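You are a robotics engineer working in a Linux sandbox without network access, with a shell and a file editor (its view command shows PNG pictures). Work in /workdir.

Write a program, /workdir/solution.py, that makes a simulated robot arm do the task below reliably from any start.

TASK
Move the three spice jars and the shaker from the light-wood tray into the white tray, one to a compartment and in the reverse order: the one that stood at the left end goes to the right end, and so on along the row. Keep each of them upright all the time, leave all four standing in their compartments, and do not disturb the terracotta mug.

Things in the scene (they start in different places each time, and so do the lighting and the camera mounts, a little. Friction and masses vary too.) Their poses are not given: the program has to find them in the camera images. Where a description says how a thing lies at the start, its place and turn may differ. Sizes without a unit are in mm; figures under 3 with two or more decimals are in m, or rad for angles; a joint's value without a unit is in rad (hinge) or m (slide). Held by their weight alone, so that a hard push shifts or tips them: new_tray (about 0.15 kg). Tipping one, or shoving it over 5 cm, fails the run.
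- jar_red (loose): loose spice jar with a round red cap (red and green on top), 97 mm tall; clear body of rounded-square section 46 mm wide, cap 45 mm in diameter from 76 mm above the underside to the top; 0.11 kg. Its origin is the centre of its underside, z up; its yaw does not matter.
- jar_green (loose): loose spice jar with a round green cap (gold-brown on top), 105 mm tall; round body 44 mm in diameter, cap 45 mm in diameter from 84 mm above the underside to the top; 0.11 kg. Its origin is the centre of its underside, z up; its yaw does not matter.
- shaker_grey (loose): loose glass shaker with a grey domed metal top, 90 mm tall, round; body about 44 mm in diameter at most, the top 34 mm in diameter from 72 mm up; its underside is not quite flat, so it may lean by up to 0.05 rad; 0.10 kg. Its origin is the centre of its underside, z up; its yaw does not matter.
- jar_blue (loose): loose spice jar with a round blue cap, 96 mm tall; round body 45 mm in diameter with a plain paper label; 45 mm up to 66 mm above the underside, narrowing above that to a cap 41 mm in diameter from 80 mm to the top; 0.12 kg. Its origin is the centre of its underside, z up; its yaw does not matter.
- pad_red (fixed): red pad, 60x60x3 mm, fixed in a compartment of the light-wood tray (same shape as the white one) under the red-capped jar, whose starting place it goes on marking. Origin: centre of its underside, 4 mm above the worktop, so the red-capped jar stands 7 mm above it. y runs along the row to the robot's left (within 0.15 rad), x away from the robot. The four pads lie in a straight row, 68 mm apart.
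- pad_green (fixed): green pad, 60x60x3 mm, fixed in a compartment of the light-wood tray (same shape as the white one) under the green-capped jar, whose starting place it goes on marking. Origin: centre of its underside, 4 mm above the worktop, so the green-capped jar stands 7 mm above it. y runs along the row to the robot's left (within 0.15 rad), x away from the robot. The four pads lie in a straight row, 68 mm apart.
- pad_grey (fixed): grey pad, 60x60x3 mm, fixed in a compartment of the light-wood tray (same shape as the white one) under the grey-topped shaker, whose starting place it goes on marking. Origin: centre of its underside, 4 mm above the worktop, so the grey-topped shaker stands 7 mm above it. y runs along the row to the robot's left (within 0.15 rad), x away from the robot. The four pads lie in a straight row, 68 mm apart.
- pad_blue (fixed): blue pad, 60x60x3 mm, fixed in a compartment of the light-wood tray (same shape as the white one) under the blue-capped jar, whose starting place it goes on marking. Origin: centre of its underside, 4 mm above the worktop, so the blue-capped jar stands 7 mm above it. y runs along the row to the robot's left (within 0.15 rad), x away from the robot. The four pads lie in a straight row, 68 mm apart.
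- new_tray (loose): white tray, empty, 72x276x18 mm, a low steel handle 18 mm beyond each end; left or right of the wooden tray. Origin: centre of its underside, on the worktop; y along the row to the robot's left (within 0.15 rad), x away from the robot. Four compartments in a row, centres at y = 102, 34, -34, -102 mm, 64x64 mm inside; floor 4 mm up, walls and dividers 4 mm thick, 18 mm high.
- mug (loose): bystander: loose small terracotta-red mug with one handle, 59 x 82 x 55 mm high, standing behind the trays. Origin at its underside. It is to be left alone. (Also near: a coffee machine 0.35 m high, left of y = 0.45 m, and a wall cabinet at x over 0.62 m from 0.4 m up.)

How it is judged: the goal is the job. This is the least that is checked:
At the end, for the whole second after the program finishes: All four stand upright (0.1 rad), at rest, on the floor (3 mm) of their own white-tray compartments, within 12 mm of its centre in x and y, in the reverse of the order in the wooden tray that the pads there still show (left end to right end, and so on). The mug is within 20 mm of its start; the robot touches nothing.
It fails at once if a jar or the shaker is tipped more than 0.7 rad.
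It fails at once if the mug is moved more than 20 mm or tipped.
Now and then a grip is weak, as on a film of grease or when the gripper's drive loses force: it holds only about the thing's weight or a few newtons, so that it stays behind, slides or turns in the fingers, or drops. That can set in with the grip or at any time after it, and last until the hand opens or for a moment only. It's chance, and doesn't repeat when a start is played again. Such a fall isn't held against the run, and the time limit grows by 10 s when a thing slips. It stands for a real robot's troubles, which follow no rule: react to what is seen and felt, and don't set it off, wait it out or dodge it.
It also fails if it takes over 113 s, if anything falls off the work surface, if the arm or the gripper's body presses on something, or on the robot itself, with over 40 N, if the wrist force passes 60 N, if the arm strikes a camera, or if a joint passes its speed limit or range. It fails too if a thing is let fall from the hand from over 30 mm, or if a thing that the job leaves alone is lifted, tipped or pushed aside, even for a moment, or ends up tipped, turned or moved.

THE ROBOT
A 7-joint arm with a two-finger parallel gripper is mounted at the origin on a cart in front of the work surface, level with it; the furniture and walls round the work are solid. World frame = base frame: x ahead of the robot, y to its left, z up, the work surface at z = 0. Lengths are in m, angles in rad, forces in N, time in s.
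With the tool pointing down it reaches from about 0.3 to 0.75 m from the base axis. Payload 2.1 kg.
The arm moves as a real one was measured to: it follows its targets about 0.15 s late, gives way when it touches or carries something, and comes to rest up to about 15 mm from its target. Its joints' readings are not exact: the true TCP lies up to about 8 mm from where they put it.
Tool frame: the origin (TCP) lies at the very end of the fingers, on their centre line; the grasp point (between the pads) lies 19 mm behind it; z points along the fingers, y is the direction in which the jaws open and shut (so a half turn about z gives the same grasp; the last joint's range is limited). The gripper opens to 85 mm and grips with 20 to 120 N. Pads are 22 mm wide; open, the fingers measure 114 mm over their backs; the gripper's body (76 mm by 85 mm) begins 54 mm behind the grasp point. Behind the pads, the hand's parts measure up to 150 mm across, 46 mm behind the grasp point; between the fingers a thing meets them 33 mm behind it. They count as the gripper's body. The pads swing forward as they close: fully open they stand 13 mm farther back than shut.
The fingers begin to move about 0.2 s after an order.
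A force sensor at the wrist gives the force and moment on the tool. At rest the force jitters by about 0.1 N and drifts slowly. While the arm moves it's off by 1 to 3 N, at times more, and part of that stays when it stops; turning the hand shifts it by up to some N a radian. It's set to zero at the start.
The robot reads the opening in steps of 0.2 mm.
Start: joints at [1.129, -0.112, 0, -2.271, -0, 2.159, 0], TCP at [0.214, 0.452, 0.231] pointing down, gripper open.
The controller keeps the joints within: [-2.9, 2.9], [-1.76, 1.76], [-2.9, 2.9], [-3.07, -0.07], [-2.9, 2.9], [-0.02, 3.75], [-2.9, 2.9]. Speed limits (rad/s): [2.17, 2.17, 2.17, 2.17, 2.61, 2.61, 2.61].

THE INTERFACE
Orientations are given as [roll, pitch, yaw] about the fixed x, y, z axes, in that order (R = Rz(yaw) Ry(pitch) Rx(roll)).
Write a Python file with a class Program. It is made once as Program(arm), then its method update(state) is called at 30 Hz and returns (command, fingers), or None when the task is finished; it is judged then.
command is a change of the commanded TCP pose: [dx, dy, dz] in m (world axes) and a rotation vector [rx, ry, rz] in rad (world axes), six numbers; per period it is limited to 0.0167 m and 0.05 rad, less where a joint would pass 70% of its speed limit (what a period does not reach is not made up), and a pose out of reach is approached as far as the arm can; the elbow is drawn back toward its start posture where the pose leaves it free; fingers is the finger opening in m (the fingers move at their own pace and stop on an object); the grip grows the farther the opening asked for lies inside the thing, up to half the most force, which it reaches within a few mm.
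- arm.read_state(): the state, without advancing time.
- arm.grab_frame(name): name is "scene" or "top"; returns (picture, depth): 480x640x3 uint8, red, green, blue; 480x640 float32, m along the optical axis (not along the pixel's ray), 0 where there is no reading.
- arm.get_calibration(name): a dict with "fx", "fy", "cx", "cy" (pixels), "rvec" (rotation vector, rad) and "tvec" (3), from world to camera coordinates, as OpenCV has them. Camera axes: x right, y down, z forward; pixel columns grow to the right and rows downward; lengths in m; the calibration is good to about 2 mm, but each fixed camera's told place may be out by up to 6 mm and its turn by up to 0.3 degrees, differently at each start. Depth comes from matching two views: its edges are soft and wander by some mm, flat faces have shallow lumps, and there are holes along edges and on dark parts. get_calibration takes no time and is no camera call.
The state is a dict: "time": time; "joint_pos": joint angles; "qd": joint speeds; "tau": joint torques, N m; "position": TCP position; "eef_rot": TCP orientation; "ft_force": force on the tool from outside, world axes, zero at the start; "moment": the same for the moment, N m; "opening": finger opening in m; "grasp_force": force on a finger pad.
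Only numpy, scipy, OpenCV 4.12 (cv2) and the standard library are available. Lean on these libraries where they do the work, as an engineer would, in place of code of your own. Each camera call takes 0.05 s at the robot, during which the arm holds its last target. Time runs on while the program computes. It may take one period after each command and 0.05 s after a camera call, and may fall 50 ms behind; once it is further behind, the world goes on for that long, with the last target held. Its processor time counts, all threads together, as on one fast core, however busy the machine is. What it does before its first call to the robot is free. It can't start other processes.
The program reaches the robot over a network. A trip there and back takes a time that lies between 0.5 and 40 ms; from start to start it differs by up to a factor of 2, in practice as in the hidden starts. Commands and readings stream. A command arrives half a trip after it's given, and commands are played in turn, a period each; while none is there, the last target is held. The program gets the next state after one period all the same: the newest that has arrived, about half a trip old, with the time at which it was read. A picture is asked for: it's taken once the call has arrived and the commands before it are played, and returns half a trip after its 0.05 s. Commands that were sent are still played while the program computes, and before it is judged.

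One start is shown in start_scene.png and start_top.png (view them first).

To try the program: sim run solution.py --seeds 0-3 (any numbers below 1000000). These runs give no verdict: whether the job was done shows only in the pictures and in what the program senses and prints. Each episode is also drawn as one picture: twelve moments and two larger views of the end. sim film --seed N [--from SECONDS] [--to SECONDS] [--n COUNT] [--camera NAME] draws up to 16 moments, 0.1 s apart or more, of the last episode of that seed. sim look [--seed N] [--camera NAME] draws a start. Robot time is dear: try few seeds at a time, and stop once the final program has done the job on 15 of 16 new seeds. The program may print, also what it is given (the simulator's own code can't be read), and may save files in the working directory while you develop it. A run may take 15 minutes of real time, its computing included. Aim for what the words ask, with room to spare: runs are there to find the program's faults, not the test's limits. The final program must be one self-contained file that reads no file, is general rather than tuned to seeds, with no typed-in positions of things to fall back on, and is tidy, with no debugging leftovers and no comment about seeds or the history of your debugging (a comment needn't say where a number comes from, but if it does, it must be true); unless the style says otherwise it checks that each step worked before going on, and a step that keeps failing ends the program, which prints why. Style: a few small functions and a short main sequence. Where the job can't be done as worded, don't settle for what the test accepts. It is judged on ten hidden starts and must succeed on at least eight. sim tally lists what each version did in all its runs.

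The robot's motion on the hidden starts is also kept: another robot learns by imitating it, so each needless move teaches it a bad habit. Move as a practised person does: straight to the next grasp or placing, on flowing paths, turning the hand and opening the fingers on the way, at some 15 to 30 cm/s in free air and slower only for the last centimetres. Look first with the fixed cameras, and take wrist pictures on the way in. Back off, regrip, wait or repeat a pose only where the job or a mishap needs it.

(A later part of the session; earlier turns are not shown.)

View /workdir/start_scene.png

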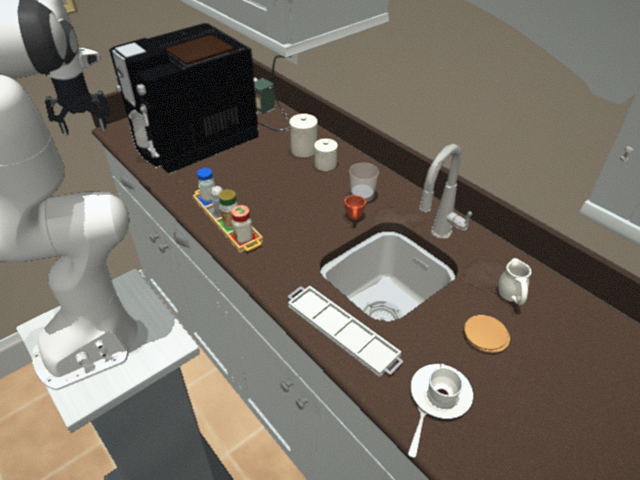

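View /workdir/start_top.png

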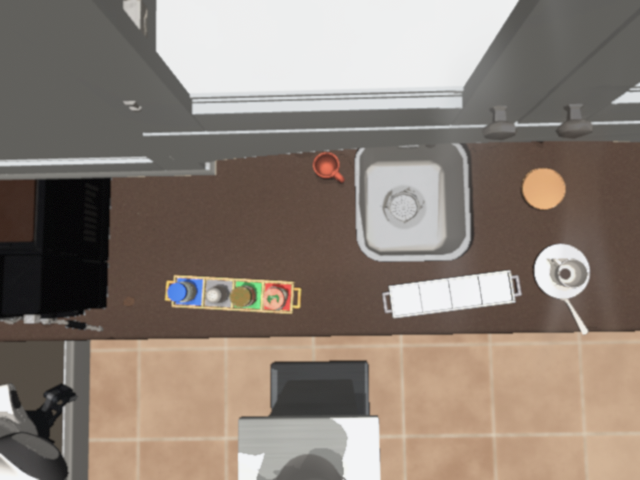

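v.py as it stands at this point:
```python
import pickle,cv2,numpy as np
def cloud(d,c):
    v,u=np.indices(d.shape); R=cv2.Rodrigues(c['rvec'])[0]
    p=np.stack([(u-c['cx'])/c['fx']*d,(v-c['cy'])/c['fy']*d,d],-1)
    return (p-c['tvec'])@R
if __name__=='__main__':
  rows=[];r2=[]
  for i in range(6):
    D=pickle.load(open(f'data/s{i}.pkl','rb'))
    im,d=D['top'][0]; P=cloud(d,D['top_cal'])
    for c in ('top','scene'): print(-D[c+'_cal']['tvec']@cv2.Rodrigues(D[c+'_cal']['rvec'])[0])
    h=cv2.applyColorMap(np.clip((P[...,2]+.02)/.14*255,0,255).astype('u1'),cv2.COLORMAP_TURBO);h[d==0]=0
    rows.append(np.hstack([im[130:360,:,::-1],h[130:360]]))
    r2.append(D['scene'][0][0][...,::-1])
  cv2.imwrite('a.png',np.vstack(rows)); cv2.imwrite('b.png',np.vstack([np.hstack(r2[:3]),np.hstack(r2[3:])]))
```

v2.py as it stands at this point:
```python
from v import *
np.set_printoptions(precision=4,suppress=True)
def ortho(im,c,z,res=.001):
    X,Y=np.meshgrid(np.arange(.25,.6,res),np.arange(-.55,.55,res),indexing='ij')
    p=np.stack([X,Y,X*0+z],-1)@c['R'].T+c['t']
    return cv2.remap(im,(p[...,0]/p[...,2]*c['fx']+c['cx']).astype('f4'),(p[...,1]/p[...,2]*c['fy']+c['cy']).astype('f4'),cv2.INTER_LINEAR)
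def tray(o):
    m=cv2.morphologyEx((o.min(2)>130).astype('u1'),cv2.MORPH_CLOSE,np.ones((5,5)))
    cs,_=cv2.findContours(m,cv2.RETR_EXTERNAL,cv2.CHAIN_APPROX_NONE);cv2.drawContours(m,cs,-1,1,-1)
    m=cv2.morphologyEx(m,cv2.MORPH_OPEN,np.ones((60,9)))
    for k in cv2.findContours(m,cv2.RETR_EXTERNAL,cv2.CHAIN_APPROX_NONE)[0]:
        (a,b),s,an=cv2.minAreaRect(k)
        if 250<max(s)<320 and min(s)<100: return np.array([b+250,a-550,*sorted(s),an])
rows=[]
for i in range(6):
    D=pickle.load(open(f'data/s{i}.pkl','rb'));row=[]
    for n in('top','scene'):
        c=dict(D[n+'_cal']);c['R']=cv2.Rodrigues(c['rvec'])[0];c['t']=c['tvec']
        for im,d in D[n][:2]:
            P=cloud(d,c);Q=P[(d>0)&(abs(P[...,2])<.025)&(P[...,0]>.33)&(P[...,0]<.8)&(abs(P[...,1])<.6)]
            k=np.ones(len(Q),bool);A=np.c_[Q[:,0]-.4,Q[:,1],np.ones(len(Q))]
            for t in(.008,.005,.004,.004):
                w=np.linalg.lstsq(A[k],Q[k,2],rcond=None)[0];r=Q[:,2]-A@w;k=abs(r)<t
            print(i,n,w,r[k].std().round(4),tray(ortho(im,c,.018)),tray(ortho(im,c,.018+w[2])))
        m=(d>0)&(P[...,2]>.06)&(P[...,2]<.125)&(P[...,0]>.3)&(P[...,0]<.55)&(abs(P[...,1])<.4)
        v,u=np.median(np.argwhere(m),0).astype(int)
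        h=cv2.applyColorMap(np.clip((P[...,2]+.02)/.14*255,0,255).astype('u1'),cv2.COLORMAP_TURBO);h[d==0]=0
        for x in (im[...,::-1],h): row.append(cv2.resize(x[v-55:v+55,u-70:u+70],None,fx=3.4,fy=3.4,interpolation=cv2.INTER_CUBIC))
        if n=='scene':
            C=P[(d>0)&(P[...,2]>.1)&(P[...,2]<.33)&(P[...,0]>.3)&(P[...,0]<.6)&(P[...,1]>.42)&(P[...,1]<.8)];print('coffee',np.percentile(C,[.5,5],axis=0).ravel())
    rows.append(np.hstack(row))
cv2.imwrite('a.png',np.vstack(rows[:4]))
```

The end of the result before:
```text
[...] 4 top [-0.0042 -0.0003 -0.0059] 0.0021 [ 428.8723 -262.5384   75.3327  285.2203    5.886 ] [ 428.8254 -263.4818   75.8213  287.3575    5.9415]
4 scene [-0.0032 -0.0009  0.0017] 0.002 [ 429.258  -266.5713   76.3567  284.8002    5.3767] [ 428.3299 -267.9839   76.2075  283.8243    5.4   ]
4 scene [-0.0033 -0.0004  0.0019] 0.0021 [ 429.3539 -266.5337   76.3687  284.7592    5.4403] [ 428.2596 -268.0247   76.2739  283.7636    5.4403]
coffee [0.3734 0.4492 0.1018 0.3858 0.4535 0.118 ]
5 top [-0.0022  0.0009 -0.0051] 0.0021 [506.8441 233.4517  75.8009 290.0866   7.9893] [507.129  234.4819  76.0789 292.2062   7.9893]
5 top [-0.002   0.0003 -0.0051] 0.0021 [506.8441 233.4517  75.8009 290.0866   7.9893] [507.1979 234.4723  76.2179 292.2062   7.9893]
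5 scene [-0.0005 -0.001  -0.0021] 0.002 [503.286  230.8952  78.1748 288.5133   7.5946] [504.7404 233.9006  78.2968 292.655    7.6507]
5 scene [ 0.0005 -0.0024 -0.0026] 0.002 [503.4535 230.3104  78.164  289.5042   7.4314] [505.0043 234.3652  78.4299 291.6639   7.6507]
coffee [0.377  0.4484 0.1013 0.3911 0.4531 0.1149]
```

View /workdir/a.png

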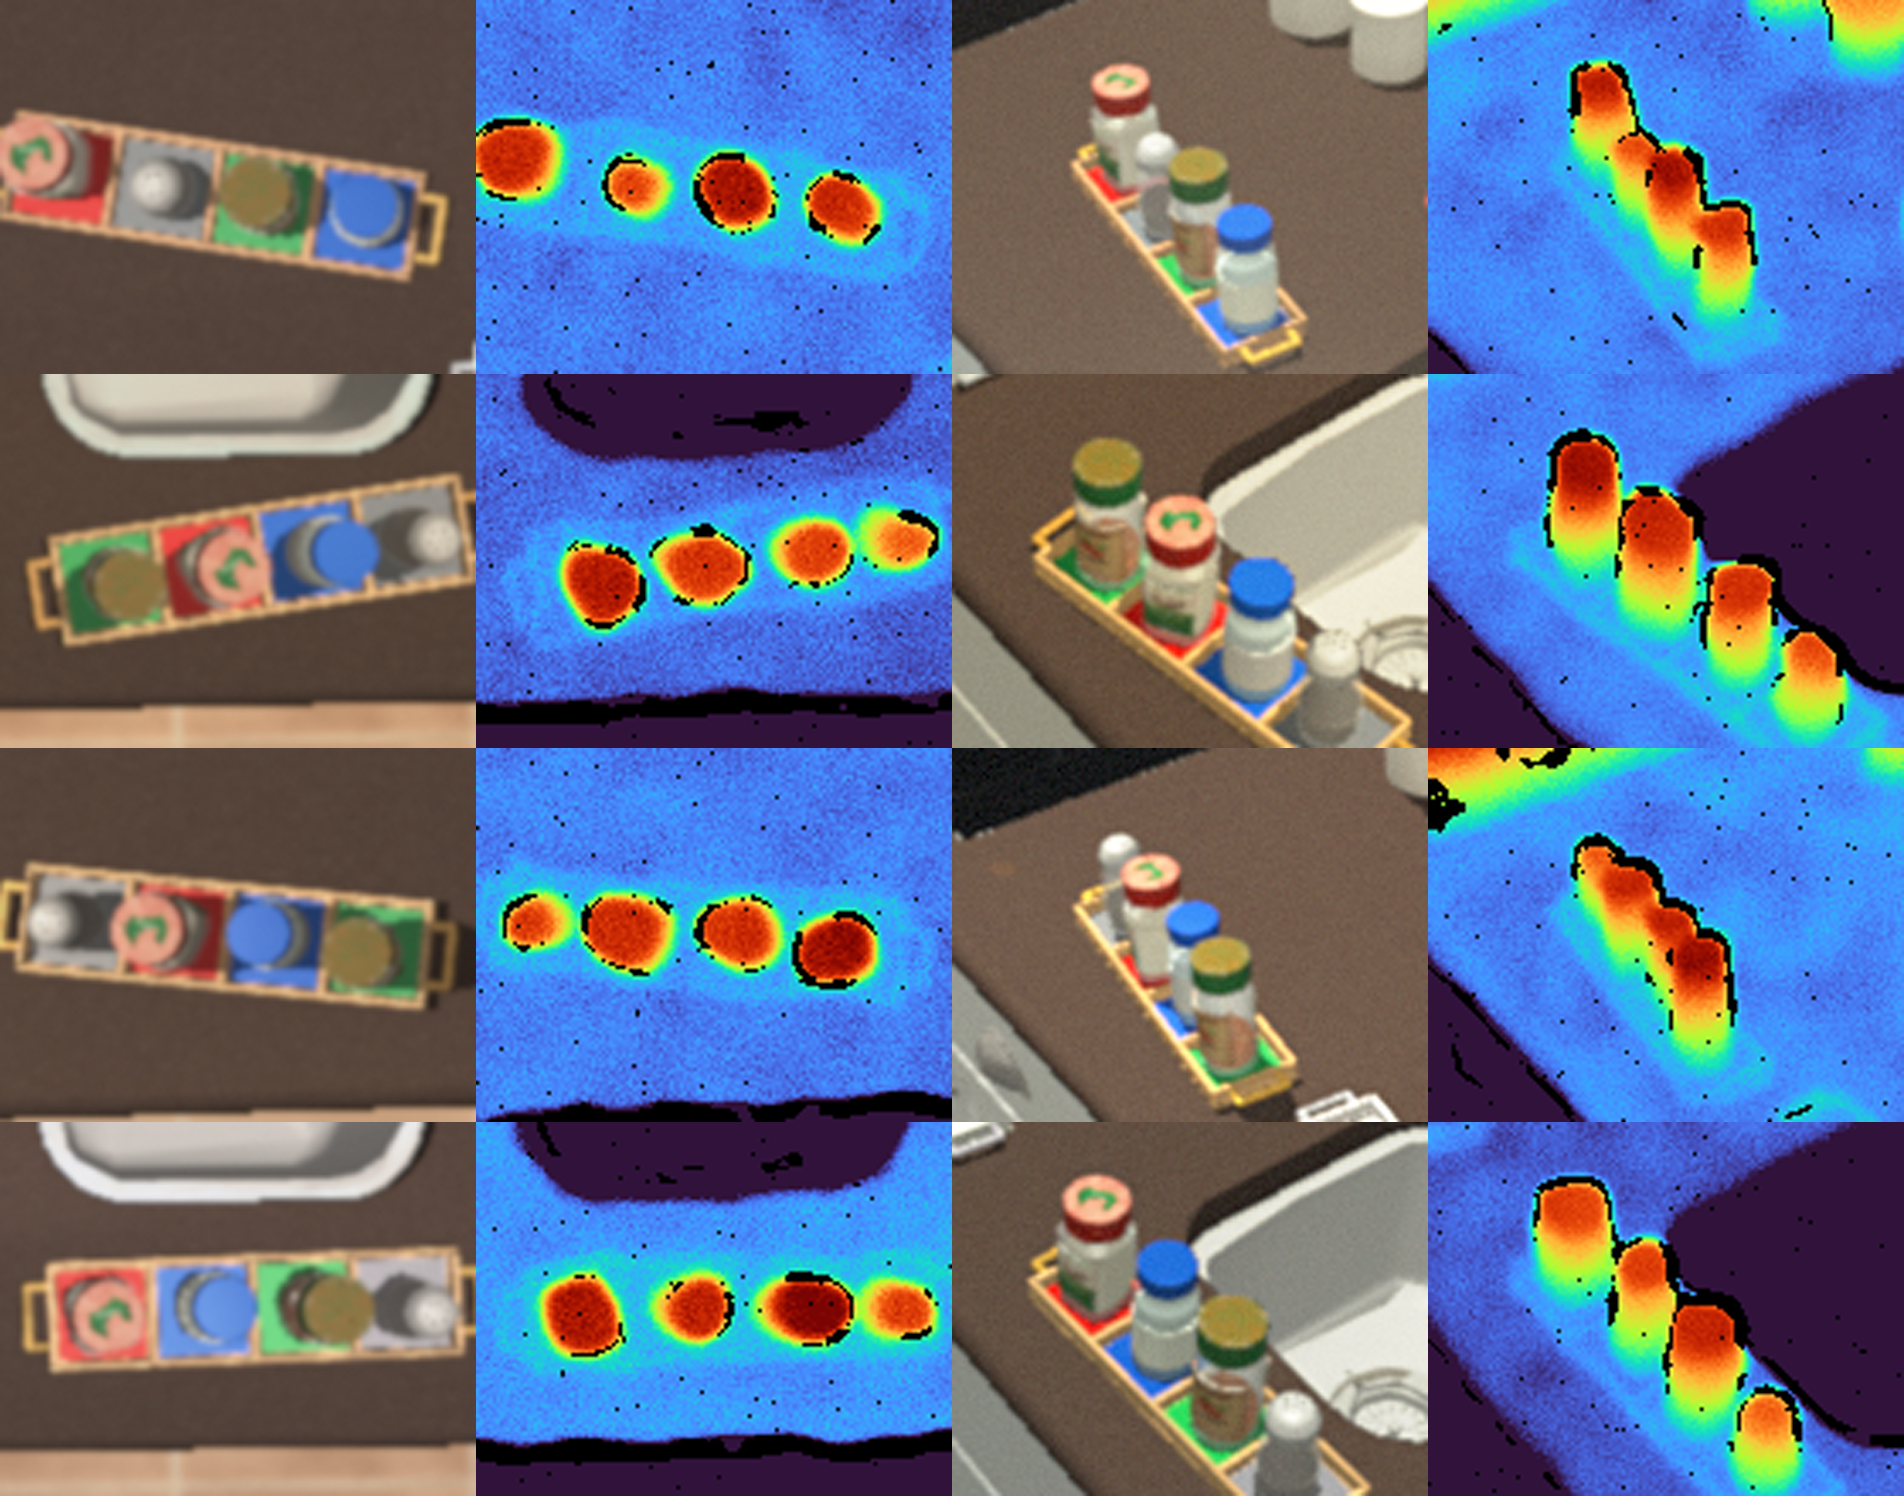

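```bash
cd /workdir; cat > v3.py <<'E'
from v import *
from scipy.spatial.transform import Rotation as Ro
from scipy import ndimage as ni
exec(open('v2.py').read().split('rows=[]')[0])
def level(d,c):
    c=dict(c);R=cv2.Rodrigues(c['rvec'])[0];o=-c['tvec']@R
    P=cloud(d,c);Q=P[(d>0)&(abs(P[...,2])<.025)&(P[...,0]>.33)&(P[...,0]<.9)&(abs(P[...,1])<.8)]
    k=np.ones(len(Q),bool);A=np.c_[Q[:,0],Q[:,1],np.ones(len(Q))]
    for t in(.008,.005,.004,.004):
        w=np.linalg.lstsq(A[k],Q[k,2],rcond=None)[0];r=Q[:,2]-A@w;k=abs(r)<t
    T=Ro.from_rotvec([-w[1],w[0],0]).as_matrix()
    o[2]=-((Q[k]-o)@T.T)[:,2].mean()
    R=R@T.T;c['R']=R;c['rvec']=cv2.Rodrigues(R)[0].ravel();c['t']=c['tvec']=-R@o;c['o']=o
    return c
if __name__=='__main__':
  rows=[]
  for i in range(6):
    D=pickle.load(open(f'data/s{i}.pkl','rb'))
    for n in('top','scene'):
        c=level(D[n][0][1],D[n+'_cal'])
        print(i,n,tray(ortho(D[n][0][0],c,.018)))
        for im,d in D[n]:
            P=cloud(d,c)
            m=(d>0)&(P[...,2]>.08)&(P[...,2]<.125)&(P[...,0]>.3)&(P[...,0]<.58)&(abs(P[...,1])<.42)
            if n=='top':
                l,k=ni.label(m);J=np.array([P[l==j].mean(0) for j in range(1,k+1) if (l==j).sum()>50]);J=J[np.argsort(J[:,1])];print((J*1000).round(1).ravel())
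        row=[]
        for j in J:
            z=np.percentile(P[m&(np.linalg.norm(P[...,:2]-j[:2],axis=-1)<.015)][:,2],60)
            o=ortho(im,c,z,.0005);a,b=int((j[0]-.25)*2000),int((j[1]+.55)*2000)
            o=cv2.resize(o[a-70:a+71,b-70:b+71,::-1],(235,235));cv2.circle(o,(117,117),75,(0,255,255));cv2.putText(o,'%.1f'%(z*1000),(2,12),0,.5,(255,255,255));row.append(o)
        rows.append(np.hstack(row))
  cv2.imwrite('a.png',np.vstack([np.hstack(rows[i:i+2]) for i in range(0,12,2)]))
E
python3 v3.py
```

View /workdir/a.png

```text
0 top [ 401.6722 -223.9888   75.5022  281.6503   86.257 ]
[513.1 -12.8  98.5 519.9  54.2 106.3 522.2 116.8  90.2 543.1 194.3  97.3]
[512.  -12.   98.  520.7  53.6 105.6 524.9 119.   90.9 541.9 192.9  99.2]
[511.8 -11.8  98.2 520.8  54.5 105.7 525.1 119.1  90.3 542.1 194.9  98.3]
0 scene [ 395.0038 -229.5613   85.0084  294.6273   86.4785]
1 top [466.7148 206.521   75.2141 278.4269   1.5343]
[ 438.  -354.3   88.5  435.3 -295.    97.1  427.1 -225.    99.7  418.2
 -159.5  108. ]
[ 440.  -353.    89.6  434.5 -295.6   96.8  426.2 -225.7   99.2  417.1
 -161.   106.9]
[ 438.7 -355.    89.2  433.9 -296.6   95.7  425.4 -224.8   99.2  417.6
 -160.7  107.4]
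1 scene [462.6468 193.8633  80.7768 293.8876   1.5208]
2 top [ 445.2546 -181.9666   74.8978  284.6835    7.7652]
[439.6  61.  107.7 453.3 122.4  97.7 458.  194.8  99.  465.8 256.2  91.1]
[441.5  61.  107.4 454.1 123.5  97.1 457.  195.6  98.1 464.2 255.9  91.9]
[440.4  60.8 107.  453.2 123.3  97.9 458.5 196.1  98.3 463.4 256.8  90.5]
2 scene [ 434.4546 -180.9939   81.9849  293.0604    7.6577]
3 top [458.9988 169.4498  75.2931 282.9236   5.7546]
[ 432.6 -356.9   89.4  433.9 -294.1  105.6  433.6 -226.    96.2  430.
 -155.3   98.8]
[ 431.8 -358.    88.2  432.9 -295.4  106.   434.2 -227.    96.1  430.5
 -154.    99.7]
[ 431.6 -357.3   89.   432.9 -294.9  104.9  432.7 -225.7   96.   429.9
 -153.7   98.4]
3 scene [450.7607 173.921   80.4266 290.5342   5.9246]
4 top [ 434.6024 -264.0106   75.8367  286.2311    5.9061]
[474.9  68.8  98.5 482.  132.7 108.1 487.4 201.5  88.6 500.9 263.   95.9]
[473.8  69.3  99.  483.2 132.9 106.8 486.4 201.8  87.6 501.2 263.6  96.6]
[472.4  70.7  99.1 483.5 132.5 107.9 487.5 199.6  88.6 501.6 262.9  96.9]
4 scene [ 430.2359 -267.5699   76.177   284.8425    5.4268]
5 top [509.6899 233.4731  76.1124 290.1312   8.0461]
[ 445.8 -324.2   98.6  454.7 -265.8  106.4  450.  -190.    98.3  454.1
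 -127.7   90.1]
[ 445.4 -323.6   97.8  453.9 -264.9  105.   452.2 -190.6   98.   455.4
 -127.8   89.4]
[ 446.3 -324.5   98.3  453.4 -265.9  105.4  451.7 -190.6   99.1  454.
 -129.6   89.2]
5 scene [505.8302 235.8878  78.2248 292.6968   7.7034]
```

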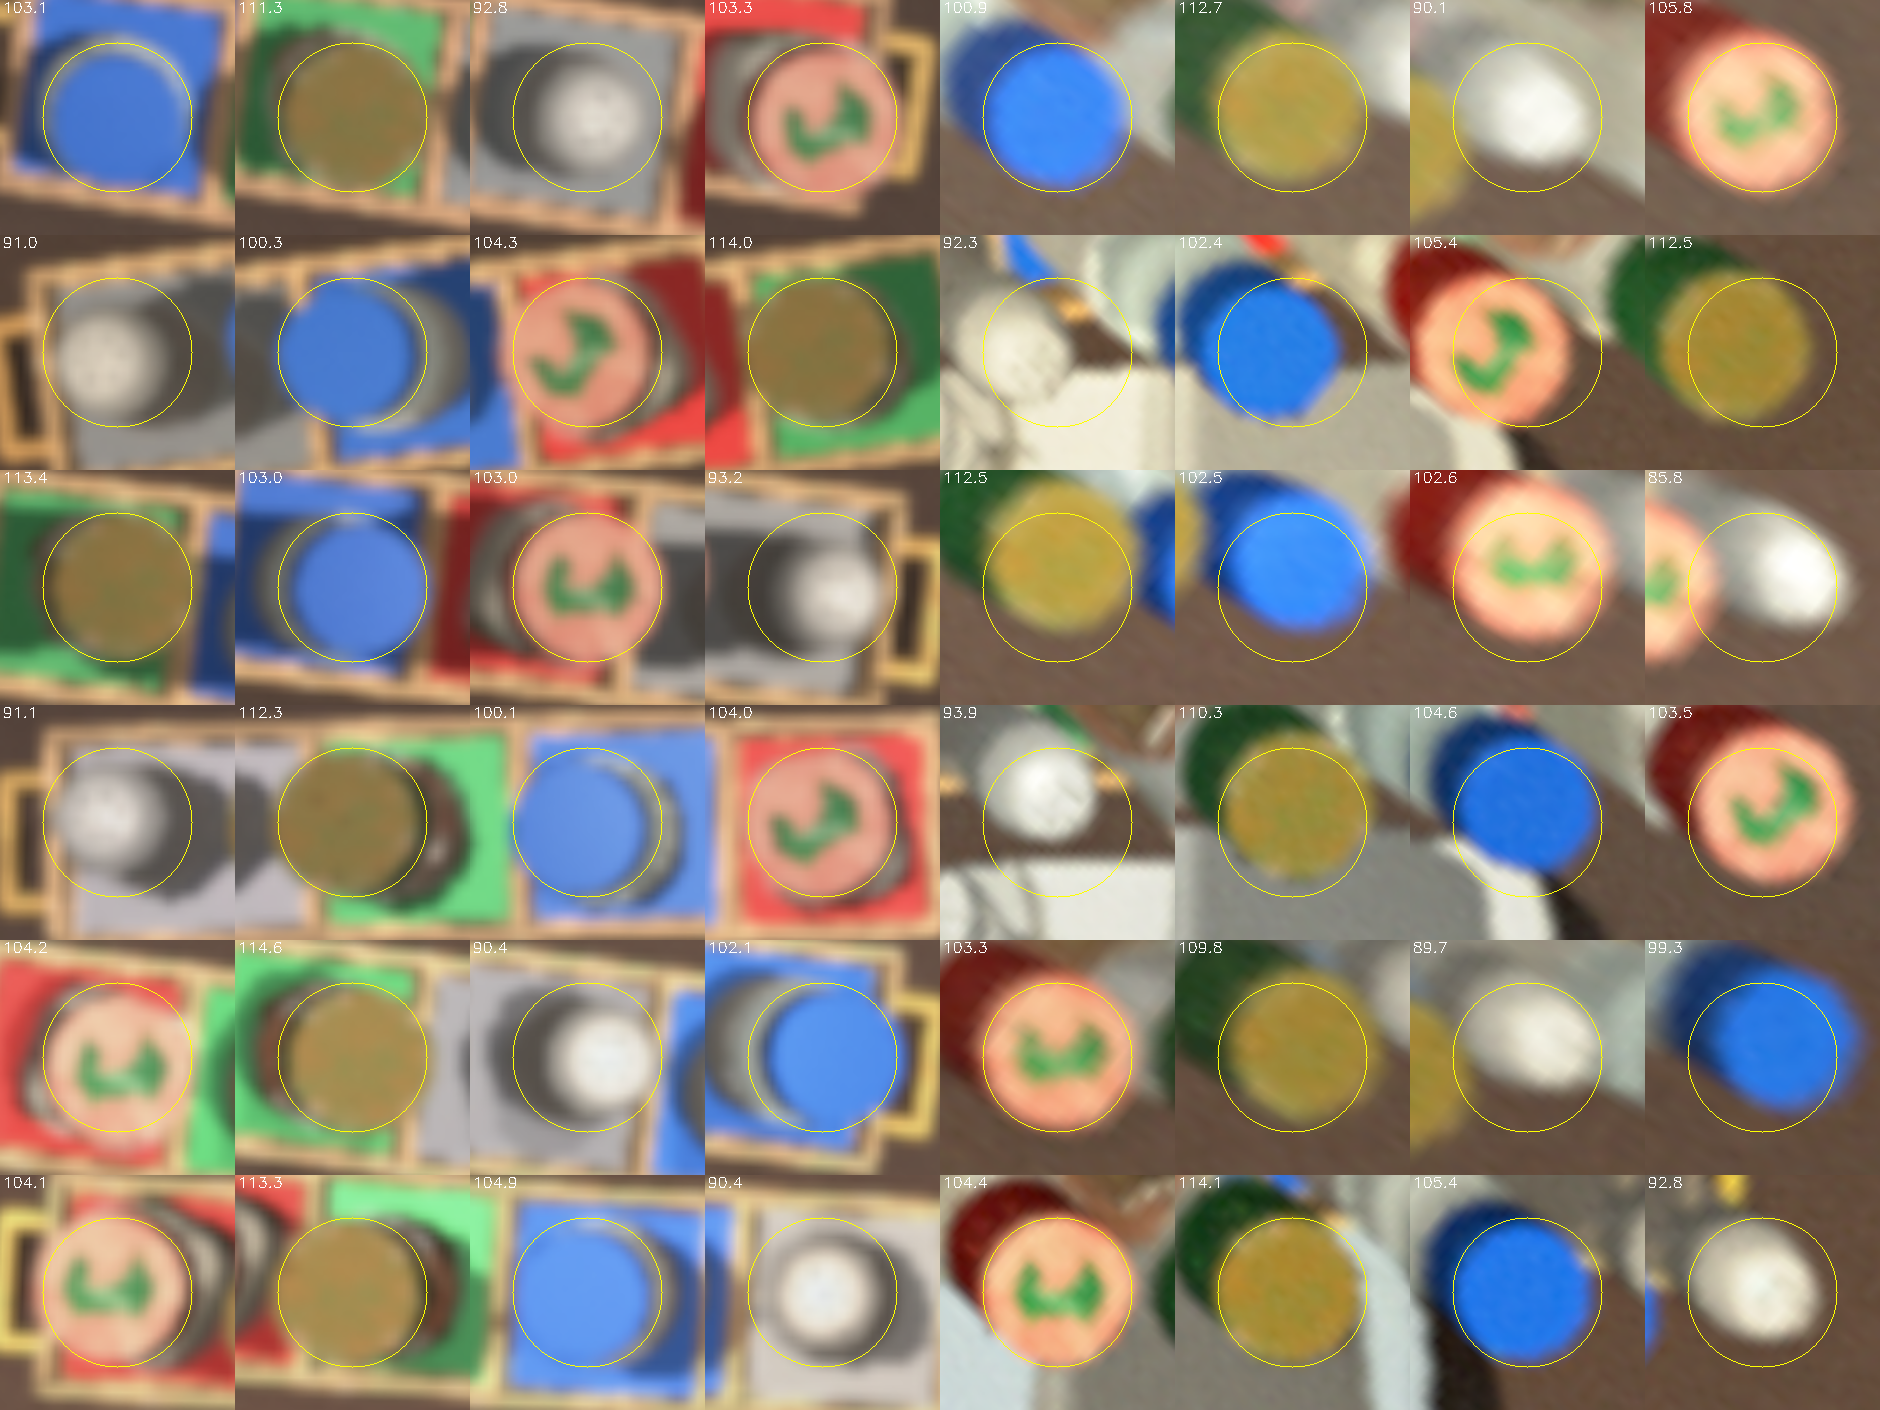

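```bash
cd /workdir; cat > probe2.py <<'E'
import numpy as np, pickle
class Program:
    def __init__(s, arm): s.arm=arm; s.g=s.run(); s.log=[]; s.fr=[]
    def update(s, st):
        s.st=st; return next(s.g,None)
    def run(s):
        c=np.r_[s.st['position'],s.st['eef_rot'][2]]
        def snap(): s.fr.append((s.st,{n:s.arm.grab_frame(n) for n in('scene','top')}))
        snap()
        for g in [(.3,.3,.2),(.47,.27,.15),(.47,.1,.15),(.44,-.15,.15),(.44,-.35,.2),(.44,-.35,.15),(.47,.1,.2),(.47,.1,.15)]:
            g=np.r_[g,np.pi/2];n=int(max(.7,np.linalg.norm((g-c)[:3])/.2)*30);a=c.copy()
            for i in range(1,n+20):
                u=min(1,i/n);p=a+(g-a)*u*u*(3-2*u);d=p-c;c=p
                s.log.append((c,s.st));yield np.r_[d[:3],0,0,d[3]],.085
            snap()
        cal={n:s.arm.get_calibration(n) for n in('scene','top')}
        pickle.dump((s.log,s.fr,cal),open('data/m_%.4f.pkl'%abs(cal['top']['tvec'][0]*1000),'wb'))
E
sim run probe2.py --seeds 1-2; mv data/m_45.4985.pkl data/m1.pkl; mv data/m_34.3961.pkl data/m2.pkl
cat > v4.py <<'E'
from v3 import *
rows=[]
for s in(1,2):
    L,F,C=pickle.load(open(f'data/m{s}.pkl','rb'))
    for c,st in L[::(6 if s==1 else 1000)]: print('%.2f'%st['time'],(c[:3]*1000).round(),((st['position']-c[:3])*1000).round(1),(Ro.from_euler('xyz',st['eef_rot'])*Ro.from_euler('xyz',[np.pi,0,c[3]]).inv()).as_rotvec().round(3),st['ft_force'].round(1))
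    for st,f in F: print(st['position'],st['eef_rot'],st['ft_force'])
    c=level(F[0][1]['scene'][1],C['scene']);a=[];b=[]
    for st,f in [F[i] for i in(0,1,2,3,5)]:
        im,d=f['scene'];p=c['R']@(st['position']+[0,0,.09])+c['t'];u,v=p[:2]/p[2]*c['fx']+[c['cx'],c['cy']]
        h=cv2.applyColorMap(np.clip((d-p[2]+.15)/.3*255,0,255).astype('u1'),cv2.COLORMAP_TURBO);h[d==0]=0
        for l,x in((a,im[...,::-1].copy()),(b,h)): l.append(cv2.resize(cv2.getRectSubPix(x,(126,150),(u,v)),None,fx=3,fy=3,interpolation=cv2.INTER_CUBIC))
    rows+=[np.hstack(a),np.hstack(b)]
cv2.imwrite('a.png',np.vstack(rows))
E
python3 v4.py
```

View /workdir/a.png

```text
seed 1: ran (15.87 s, 0.1 s of it while the program computed)
  peaks (forces smoothed over 0.04 s; joint_speed as a share of its limit): {'wrist_N': 2.3, 'joint_speed': 0.48}
seed 2: ran (15.84 s, 0.06 s of it while the program computed)
  peaks (forces smoothed over 0.04 s; joint_speed as a share of its limit): {'wrist_N': 2.3, 'joint_speed': 0.48}
seed 1 drawn, picture: /workdir/pics/film_8_1.png
seed 2 drawn, picture: /workdir/pics/film_8_2.png
2 run
0.00 [214. 451. 230.] [-0.4  0.7  0.1] [-0.002  0.001 -0.002] [0. 0. 0.]
0.31 [229. 425. 225.] [-15.1  26.5   5. ] [-0.003  0.001 -0.078] [-0.8  1.3  0.8]
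0.51 [257. 376. 215.] [-25.9  51.1   4.8] [-0.023  0.013 -0.16 ] [-1.   2.9  1.1]
0.71 [285. 327. 205.] [-19.7  45.2   4.4] [-0.038  0.026 -0.179] [ 0.8  0.7 -1.5]
0.91 [300. 301. 200.] [-9.8 20.8  2.1] [-0.03   0.031 -0.121] [ 1.   0.6 -0.8]
1.11 [300. 300. 200.] [-1.1 -1.8 -1.3] [-0.018  0.03  -0.041] [ 0.8 -0.3 -0.5]
1.31 [300. 300. 200.] [-2.8  0.  -0.7] [-0.014  0.026 -0.021] [0.6 1.2 0.7]
1.51 [300. 300. 200.] [-3.3  0.7 -0.6] [-0.015  0.024 -0.016] [0.6 0.8 0.4]
1.81 [311. 298. 197.] [-13.2   1.6   2.8] [-0.017  0.02  -0.014] [0.5 1.  0. ]
2.01 [356. 290. 184.] [-48.7   6.   15.1] [-0.008  0.012 -0.013] [-0.8  1.5  0.2]
2.21 [414. 280. 166.] [-62.6   1.3  21.9] [ 0.003 -0.005 -0.014] [ 0.8  1.9 -0.2]
2.41 [459. 272. 153.] [-48.6  -3.   18.5] [-0.001 -0.01  -0.014] [1.1 0.1 0.6]
2.61 [470. 270. 150.] [-14.4  -6.4   3.6] [-0.012 -0.003 -0.012] [1.7 1.  0.4]
2.81 [470. 270. 150.] [-0.2 -4.9 -4.1] [-0.019 -0.002 -0.01 ] [ 1.2  1.  -0.3]
3.01 [470. 270. 150.] [-1.  -1.6 -3.5] [-0.017 -0.002 -0.004] [0.2 1.  0.1]
3.21 [470. 269. 150.] [-0.7 -1.5 -3.8] [-0.015 -0.001 -0.006] [ 0.9  0.8 -0.4]
3.52 [470. 237. 150.] [ 0.1 29.1 -3.8] [-0.014  0.    -0.008] [-0.6  2.3 -0.1]
3.72 [470. 180. 150.] [ 5.8 56.5 -6. ] [-0.016  0.01  -0.016] [ 0.9  2.8 -0.2]
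3.92 [470. 125. 150.] [ 6.9 46.6 -6.1] [-0.014  0.028 -0.025] [-0.2  1.  -1.5]
4.12 [470. 100. 150.] [ 2.  16.2 -2.8] [-0.007  0.034 -0.027] [ 1.2 -0.9  0.7]
4.32 [470. 100. 150.] [-1.6 -2.8 -1.3] [ 0.     0.031 -0.023] [ 0.7 -0.3  0.1]
4.52 [470. 100. 150.] [-2.6  2.3 -1.3] [ 0.001  0.029 -0.012] [ 0.9  1.1 -0.1]
4.72 [470. 100. 150.] [-2.5  1.7 -1.2] [ 0.     0.028 -0.013] [ 0.7  0.8 -0.3]
5.02 [469.  88. 150.] [-0.9 13.7 -1.2] [-0.     0.028 -0.014] [0.7 1.1 0.2]
5.22 [464.  47. 150.] [ 3.7 40.8 -3.2] [-0.003  0.032 -0.018] [ 0.9  3.  -0.2]
5.42 [457. -10. 150.] [ 7.5 51.1 -4.8] [-0.004  0.037 -0.023] [ 1.   1.2 -1.3]
5.62 [450. -70. 150.] [ 6.7 50.1 -3.2] [ 0.     0.036 -0.026] [ 0.4  1.6 -0.2]
5.82 [ 444. -120.  150.] [ 3.3 41.1 -1.7] [ 0.006  0.031 -0.027] [ 0.   0.7 -0.7]
6.02 [ 440. -148.  150.] [-2.3 22.6 -1.6] [ 0.011  0.024 -0.025] [ 0.6  0.6 -0.4]
6.22 [ 440. -150.  150.] [-7.2  2.1 -0.8] [ 0.011  0.018 -0.02 ] [0.1 0.2 0.5]
6.42 [ 440. -150.  150.] [-6.5  2.9 -0.3] [ 0.009  0.017 -0.013] [0.6 1.2 0. ]
6.62 [ 440. -150.  150.] [-6.1  3.4  0.1] [ 0.007  0.017 -0.01 ] [ 0.8  0.9 -0.2]
6.92 [ 440. -156.  151.] [-6.4  7.9 -0.8] [ 0.004  0.017 -0.012] [ 0.9  1.1 -0. ]
7.12 [ 440. -193.  161.] [-6.6 38.8 -8.8] [ 0.002  0.014 -0.012] [0.2 3.2 0.1]
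7.33 [ 440. -250.  175.] [ -3.8  52.8 -11.9] [-0.012 -0.011 -0.013] [0.2 0.9 0.1]
7.53 [ 440. -307.  189.] [ -5.2  47.5 -10.3] [-0.023 -0.024 -0.016] [-0.3  0.2 -0.5]
7.72 [ 440. -344.  199.] [-6.  30.  -5.1] [-0.027 -0.023 -0.016] [ 0.9 -0.2  0.8]
7.92 [ 440. -350.  200.] [-5.2  0.6 -0.2] [-0.026 -0.014 -0.014] [ 0.1 -1.2  0.9]
8.12 [ 440. -350.  200.] [-2.1 -2.8 -2.4] [-0.022 -0.004 -0.008] [ 1.3  0.8 -0. ]
8.32 [ 440. -350.  200.] [-0.8 -0.9 -2.8] [-0.019 -0.004 -0.005] [0.6 1.1 0.1]
8.62 [ 440. -350.  199.] [-0.9 -1.4 -1.7] [-0.017 -0.005 -0.006] [0.7 0.9 0.1]
8.82 [ 440. -350.  184.] [-0.7 -1.  12.7] [-0.015 -0.005 -0.006] [0.4 0.6 0.7]
9.03 [ 440. -350.  163.] [-4.1  0.9 21.3] [-0.004  0.014 -0.006] [0.6 0.  0.1]
9.22 [ 440. -350.  150.] [-6.6  1.9 11.2] [ 0.003  0.033 -0.007] [ 1.5  1.1 -0.2]
9.43 [ 440. -350.  150.] [-5.8  1.  -1.8] [ 0.003  0.035 -0.007] [ 0.6  0.8 -1. ]
9.62 [ 440. -350.  150.] [-5.1  0.6 -2.3] [ 0.003  0.032 -0.008] [0.7 0.7 0.3]
9.82 [ 440. -350.  150.] [-4.7  0.9 -2.6] [ 0.005  0.03  -0.008] [0.5 0.8 0.2]
10.13 [ 440. -346.  150.] [-4.7 -3.3 -3.4] [ 0.008  0.028 -0.008] [0.3 0.6 0.1]
10.33 [ 442. -324.  153.] [ -3.4 -21.3  -5.9] [ 0.01   0.027 -0.   ] [ 0.9 -0.4 -0.1]
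10.53 [ 444. -287.  157.] [ -0.4 -36.1  -9.5] [0.02  0.026 0.019] [ 0.6 -0.4 -0.9]
10.73 [ 447. -239.  162.] [  1.1 -43.5 -10.2] [0.031 0.025 0.021] [ 0.3 -0.  -0.5]
10.93 [ 451. -184.  168.] [  1.3 -46.7  -9.8] [0.035 0.027 0.022] [1.  0.7 0.8]
11.13 [ 455. -125.  175.] [  0.7 -48.2  -9.6] [0.032 0.028 0.024] [ 0.5  0.8 -0.3]
11.33 [459. -66. 182.] [  0.3 -48.2  -9.1] [0.02  0.025 0.028] [0.6 2.  0.2]
11.53 [463. -11. 188.] [  0.5 -46.2  -8.3] [0.005 0.017 0.032] [ 0.6 -0.3  0. ]
11.73 [466.  37. 193.] [  1.2 -40.3  -7.6] [-0.003  0.005  0.034] [1.4 0.4 0.1]
11.93 [468.  74. 197.] [ -1.1 -31.2  -8.2] [-0.006 -0.004  0.033] [0.9 0.8 0.7]
12.13 [470.  96. 200.] [ -0.2 -19.2  -4.7] [-0.006 -0.018  0.031] [ 0.8  1.5 -0.3]
12.33 [470. 100. 200.] [-0.1 -4.8 -1.1] [-0.005 -0.023  0.028] [1.1 0.8 0.2]
12.53 [470. 100. 200.] [ 0.3 -1.3 -1.4] [-0.004 -0.021  0.025] [0.4 1.  0.4]
12.73 [470. 100. 200.] [ 0.7 -2.3 -1.9] [-0.001 -0.02   0.022] [0.4 0.9 0.6]
12.93 [470. 100. 200.] [ 0.5 -1.4 -1.4] [ 0.001 -0.02   0.023] [0.7 1.2 0.2]
13.23 [470. 100. 187.] [ 0.3 -1.  10.8] [ 0.003 -0.018  0.022] [0.8 0.9 0.7]
13.43 [470. 100. 166.] [-3.  -0.5 21.6] [0.005 0.004 0.021] [0.6 1.  0.7]
13.63 [470. 100. 151.] [-5.9  0.1 14.8] [0.009 0.025 0.018] [ 1.   0.4 -0.5]
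13.83 [470. 100. 150.] [-5.1  0.7 -0.3] [0.011 0.029 0.017] [ 1.2  0.7 -1.3]
14.03 [470. 100. 150.] [-4.2  1.1 -1.7] [0.012 0.028 0.017] [ 0.8  1.2 -0.2]
14.23 [470. 100. 150.] [-4.1  1.2 -1.6] [0.012 0.027 0.017] [ 0.7  1.  -0.1]
[0.2137 0.4519 0.23  ] [-3.1416  0.0025  1.129 ] [0. 0. 0.]
[0.2972 0.3002 0.1996] [-3.1192  0.0159  1.5558] [ 0.7131  1.0266 -0.1812]
[0.4693 0.2677 0.1462] [3.1407 0.0152 1.5645] [ 0.8829  0.7819 -0.3972]
[0.4677 0.1013 0.1488] [-3.1134  0.0002  1.5567] [ 0.7657  0.8631 -0.2322]
[ 0.4336 -0.1475  0.1504] [-3.1243 -0.0052  1.559 ] [ 0.8446  0.8603 -0.0113]
[ 0.4389 -0.3517  0.1971] [3.1369 0.0177 1.5641] [ 0.6321  0.893  -0.0824]
[ 0.4354 -0.349   0.1473] [-3.1121 -0.0062  1.5631] [0.3505 0.8355 0.1354]
[0.4705 0.0986 0.1983] [ 3.1219 -0.0007  1.5937] [0.682  1.1826 0.1639]
[0.4659 0.1012 0.1484] [-3.1145 -0.0123  1.5876] [ 0.5085  0.9961 -0.1453]
0.00 [214. 451. 230.] [-0.4  0.7  0.1] [-0.002  0.001 -0.002] [0. 0. 0.]
[0.2137 0.4519 0.23  ] [3.1416 0.0025 1.1291] [0. 0. 0.]
[0.2972 0.3002 0.1996] [-3.1193  0.0159  1.5558] [ 0.4228 -0.0049  0.1818]
[0.4694 0.2677 0.1463] [3.1406 0.0152 1.5645] [ 0.2632 -0.3033 -0.2377]
[0.4677 0.1013 0.1488] [-3.1134  0.0002  1.5567] [ 0.4625  0.111  -0.0313]
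[ 0.4336 -0.1475  0.1503] [-3.1243 -0.0052  1.559 ] [ 0.3689 -0.0023 -0.3377]
[ 0.4389 -0.3517  0.1971] [3.1369 0.0177 1.5641] [ 0.4041 -0.1231 -0.1217]
[ 0.4354 -0.349   0.1473] [-3.1121 -0.0062  1.5631] [-0.0967 -0.1639 -0.1894]
[0.4706 0.0986 0.1983] [ 3.1219 -0.0007  1.5936] [-0.2572 -0.2866  0.0796]
[0.4659 0.1011 0.1484] [-3.1145 -0.0123  1.5876] [ 0.1553  0.112  -0.0733]
```

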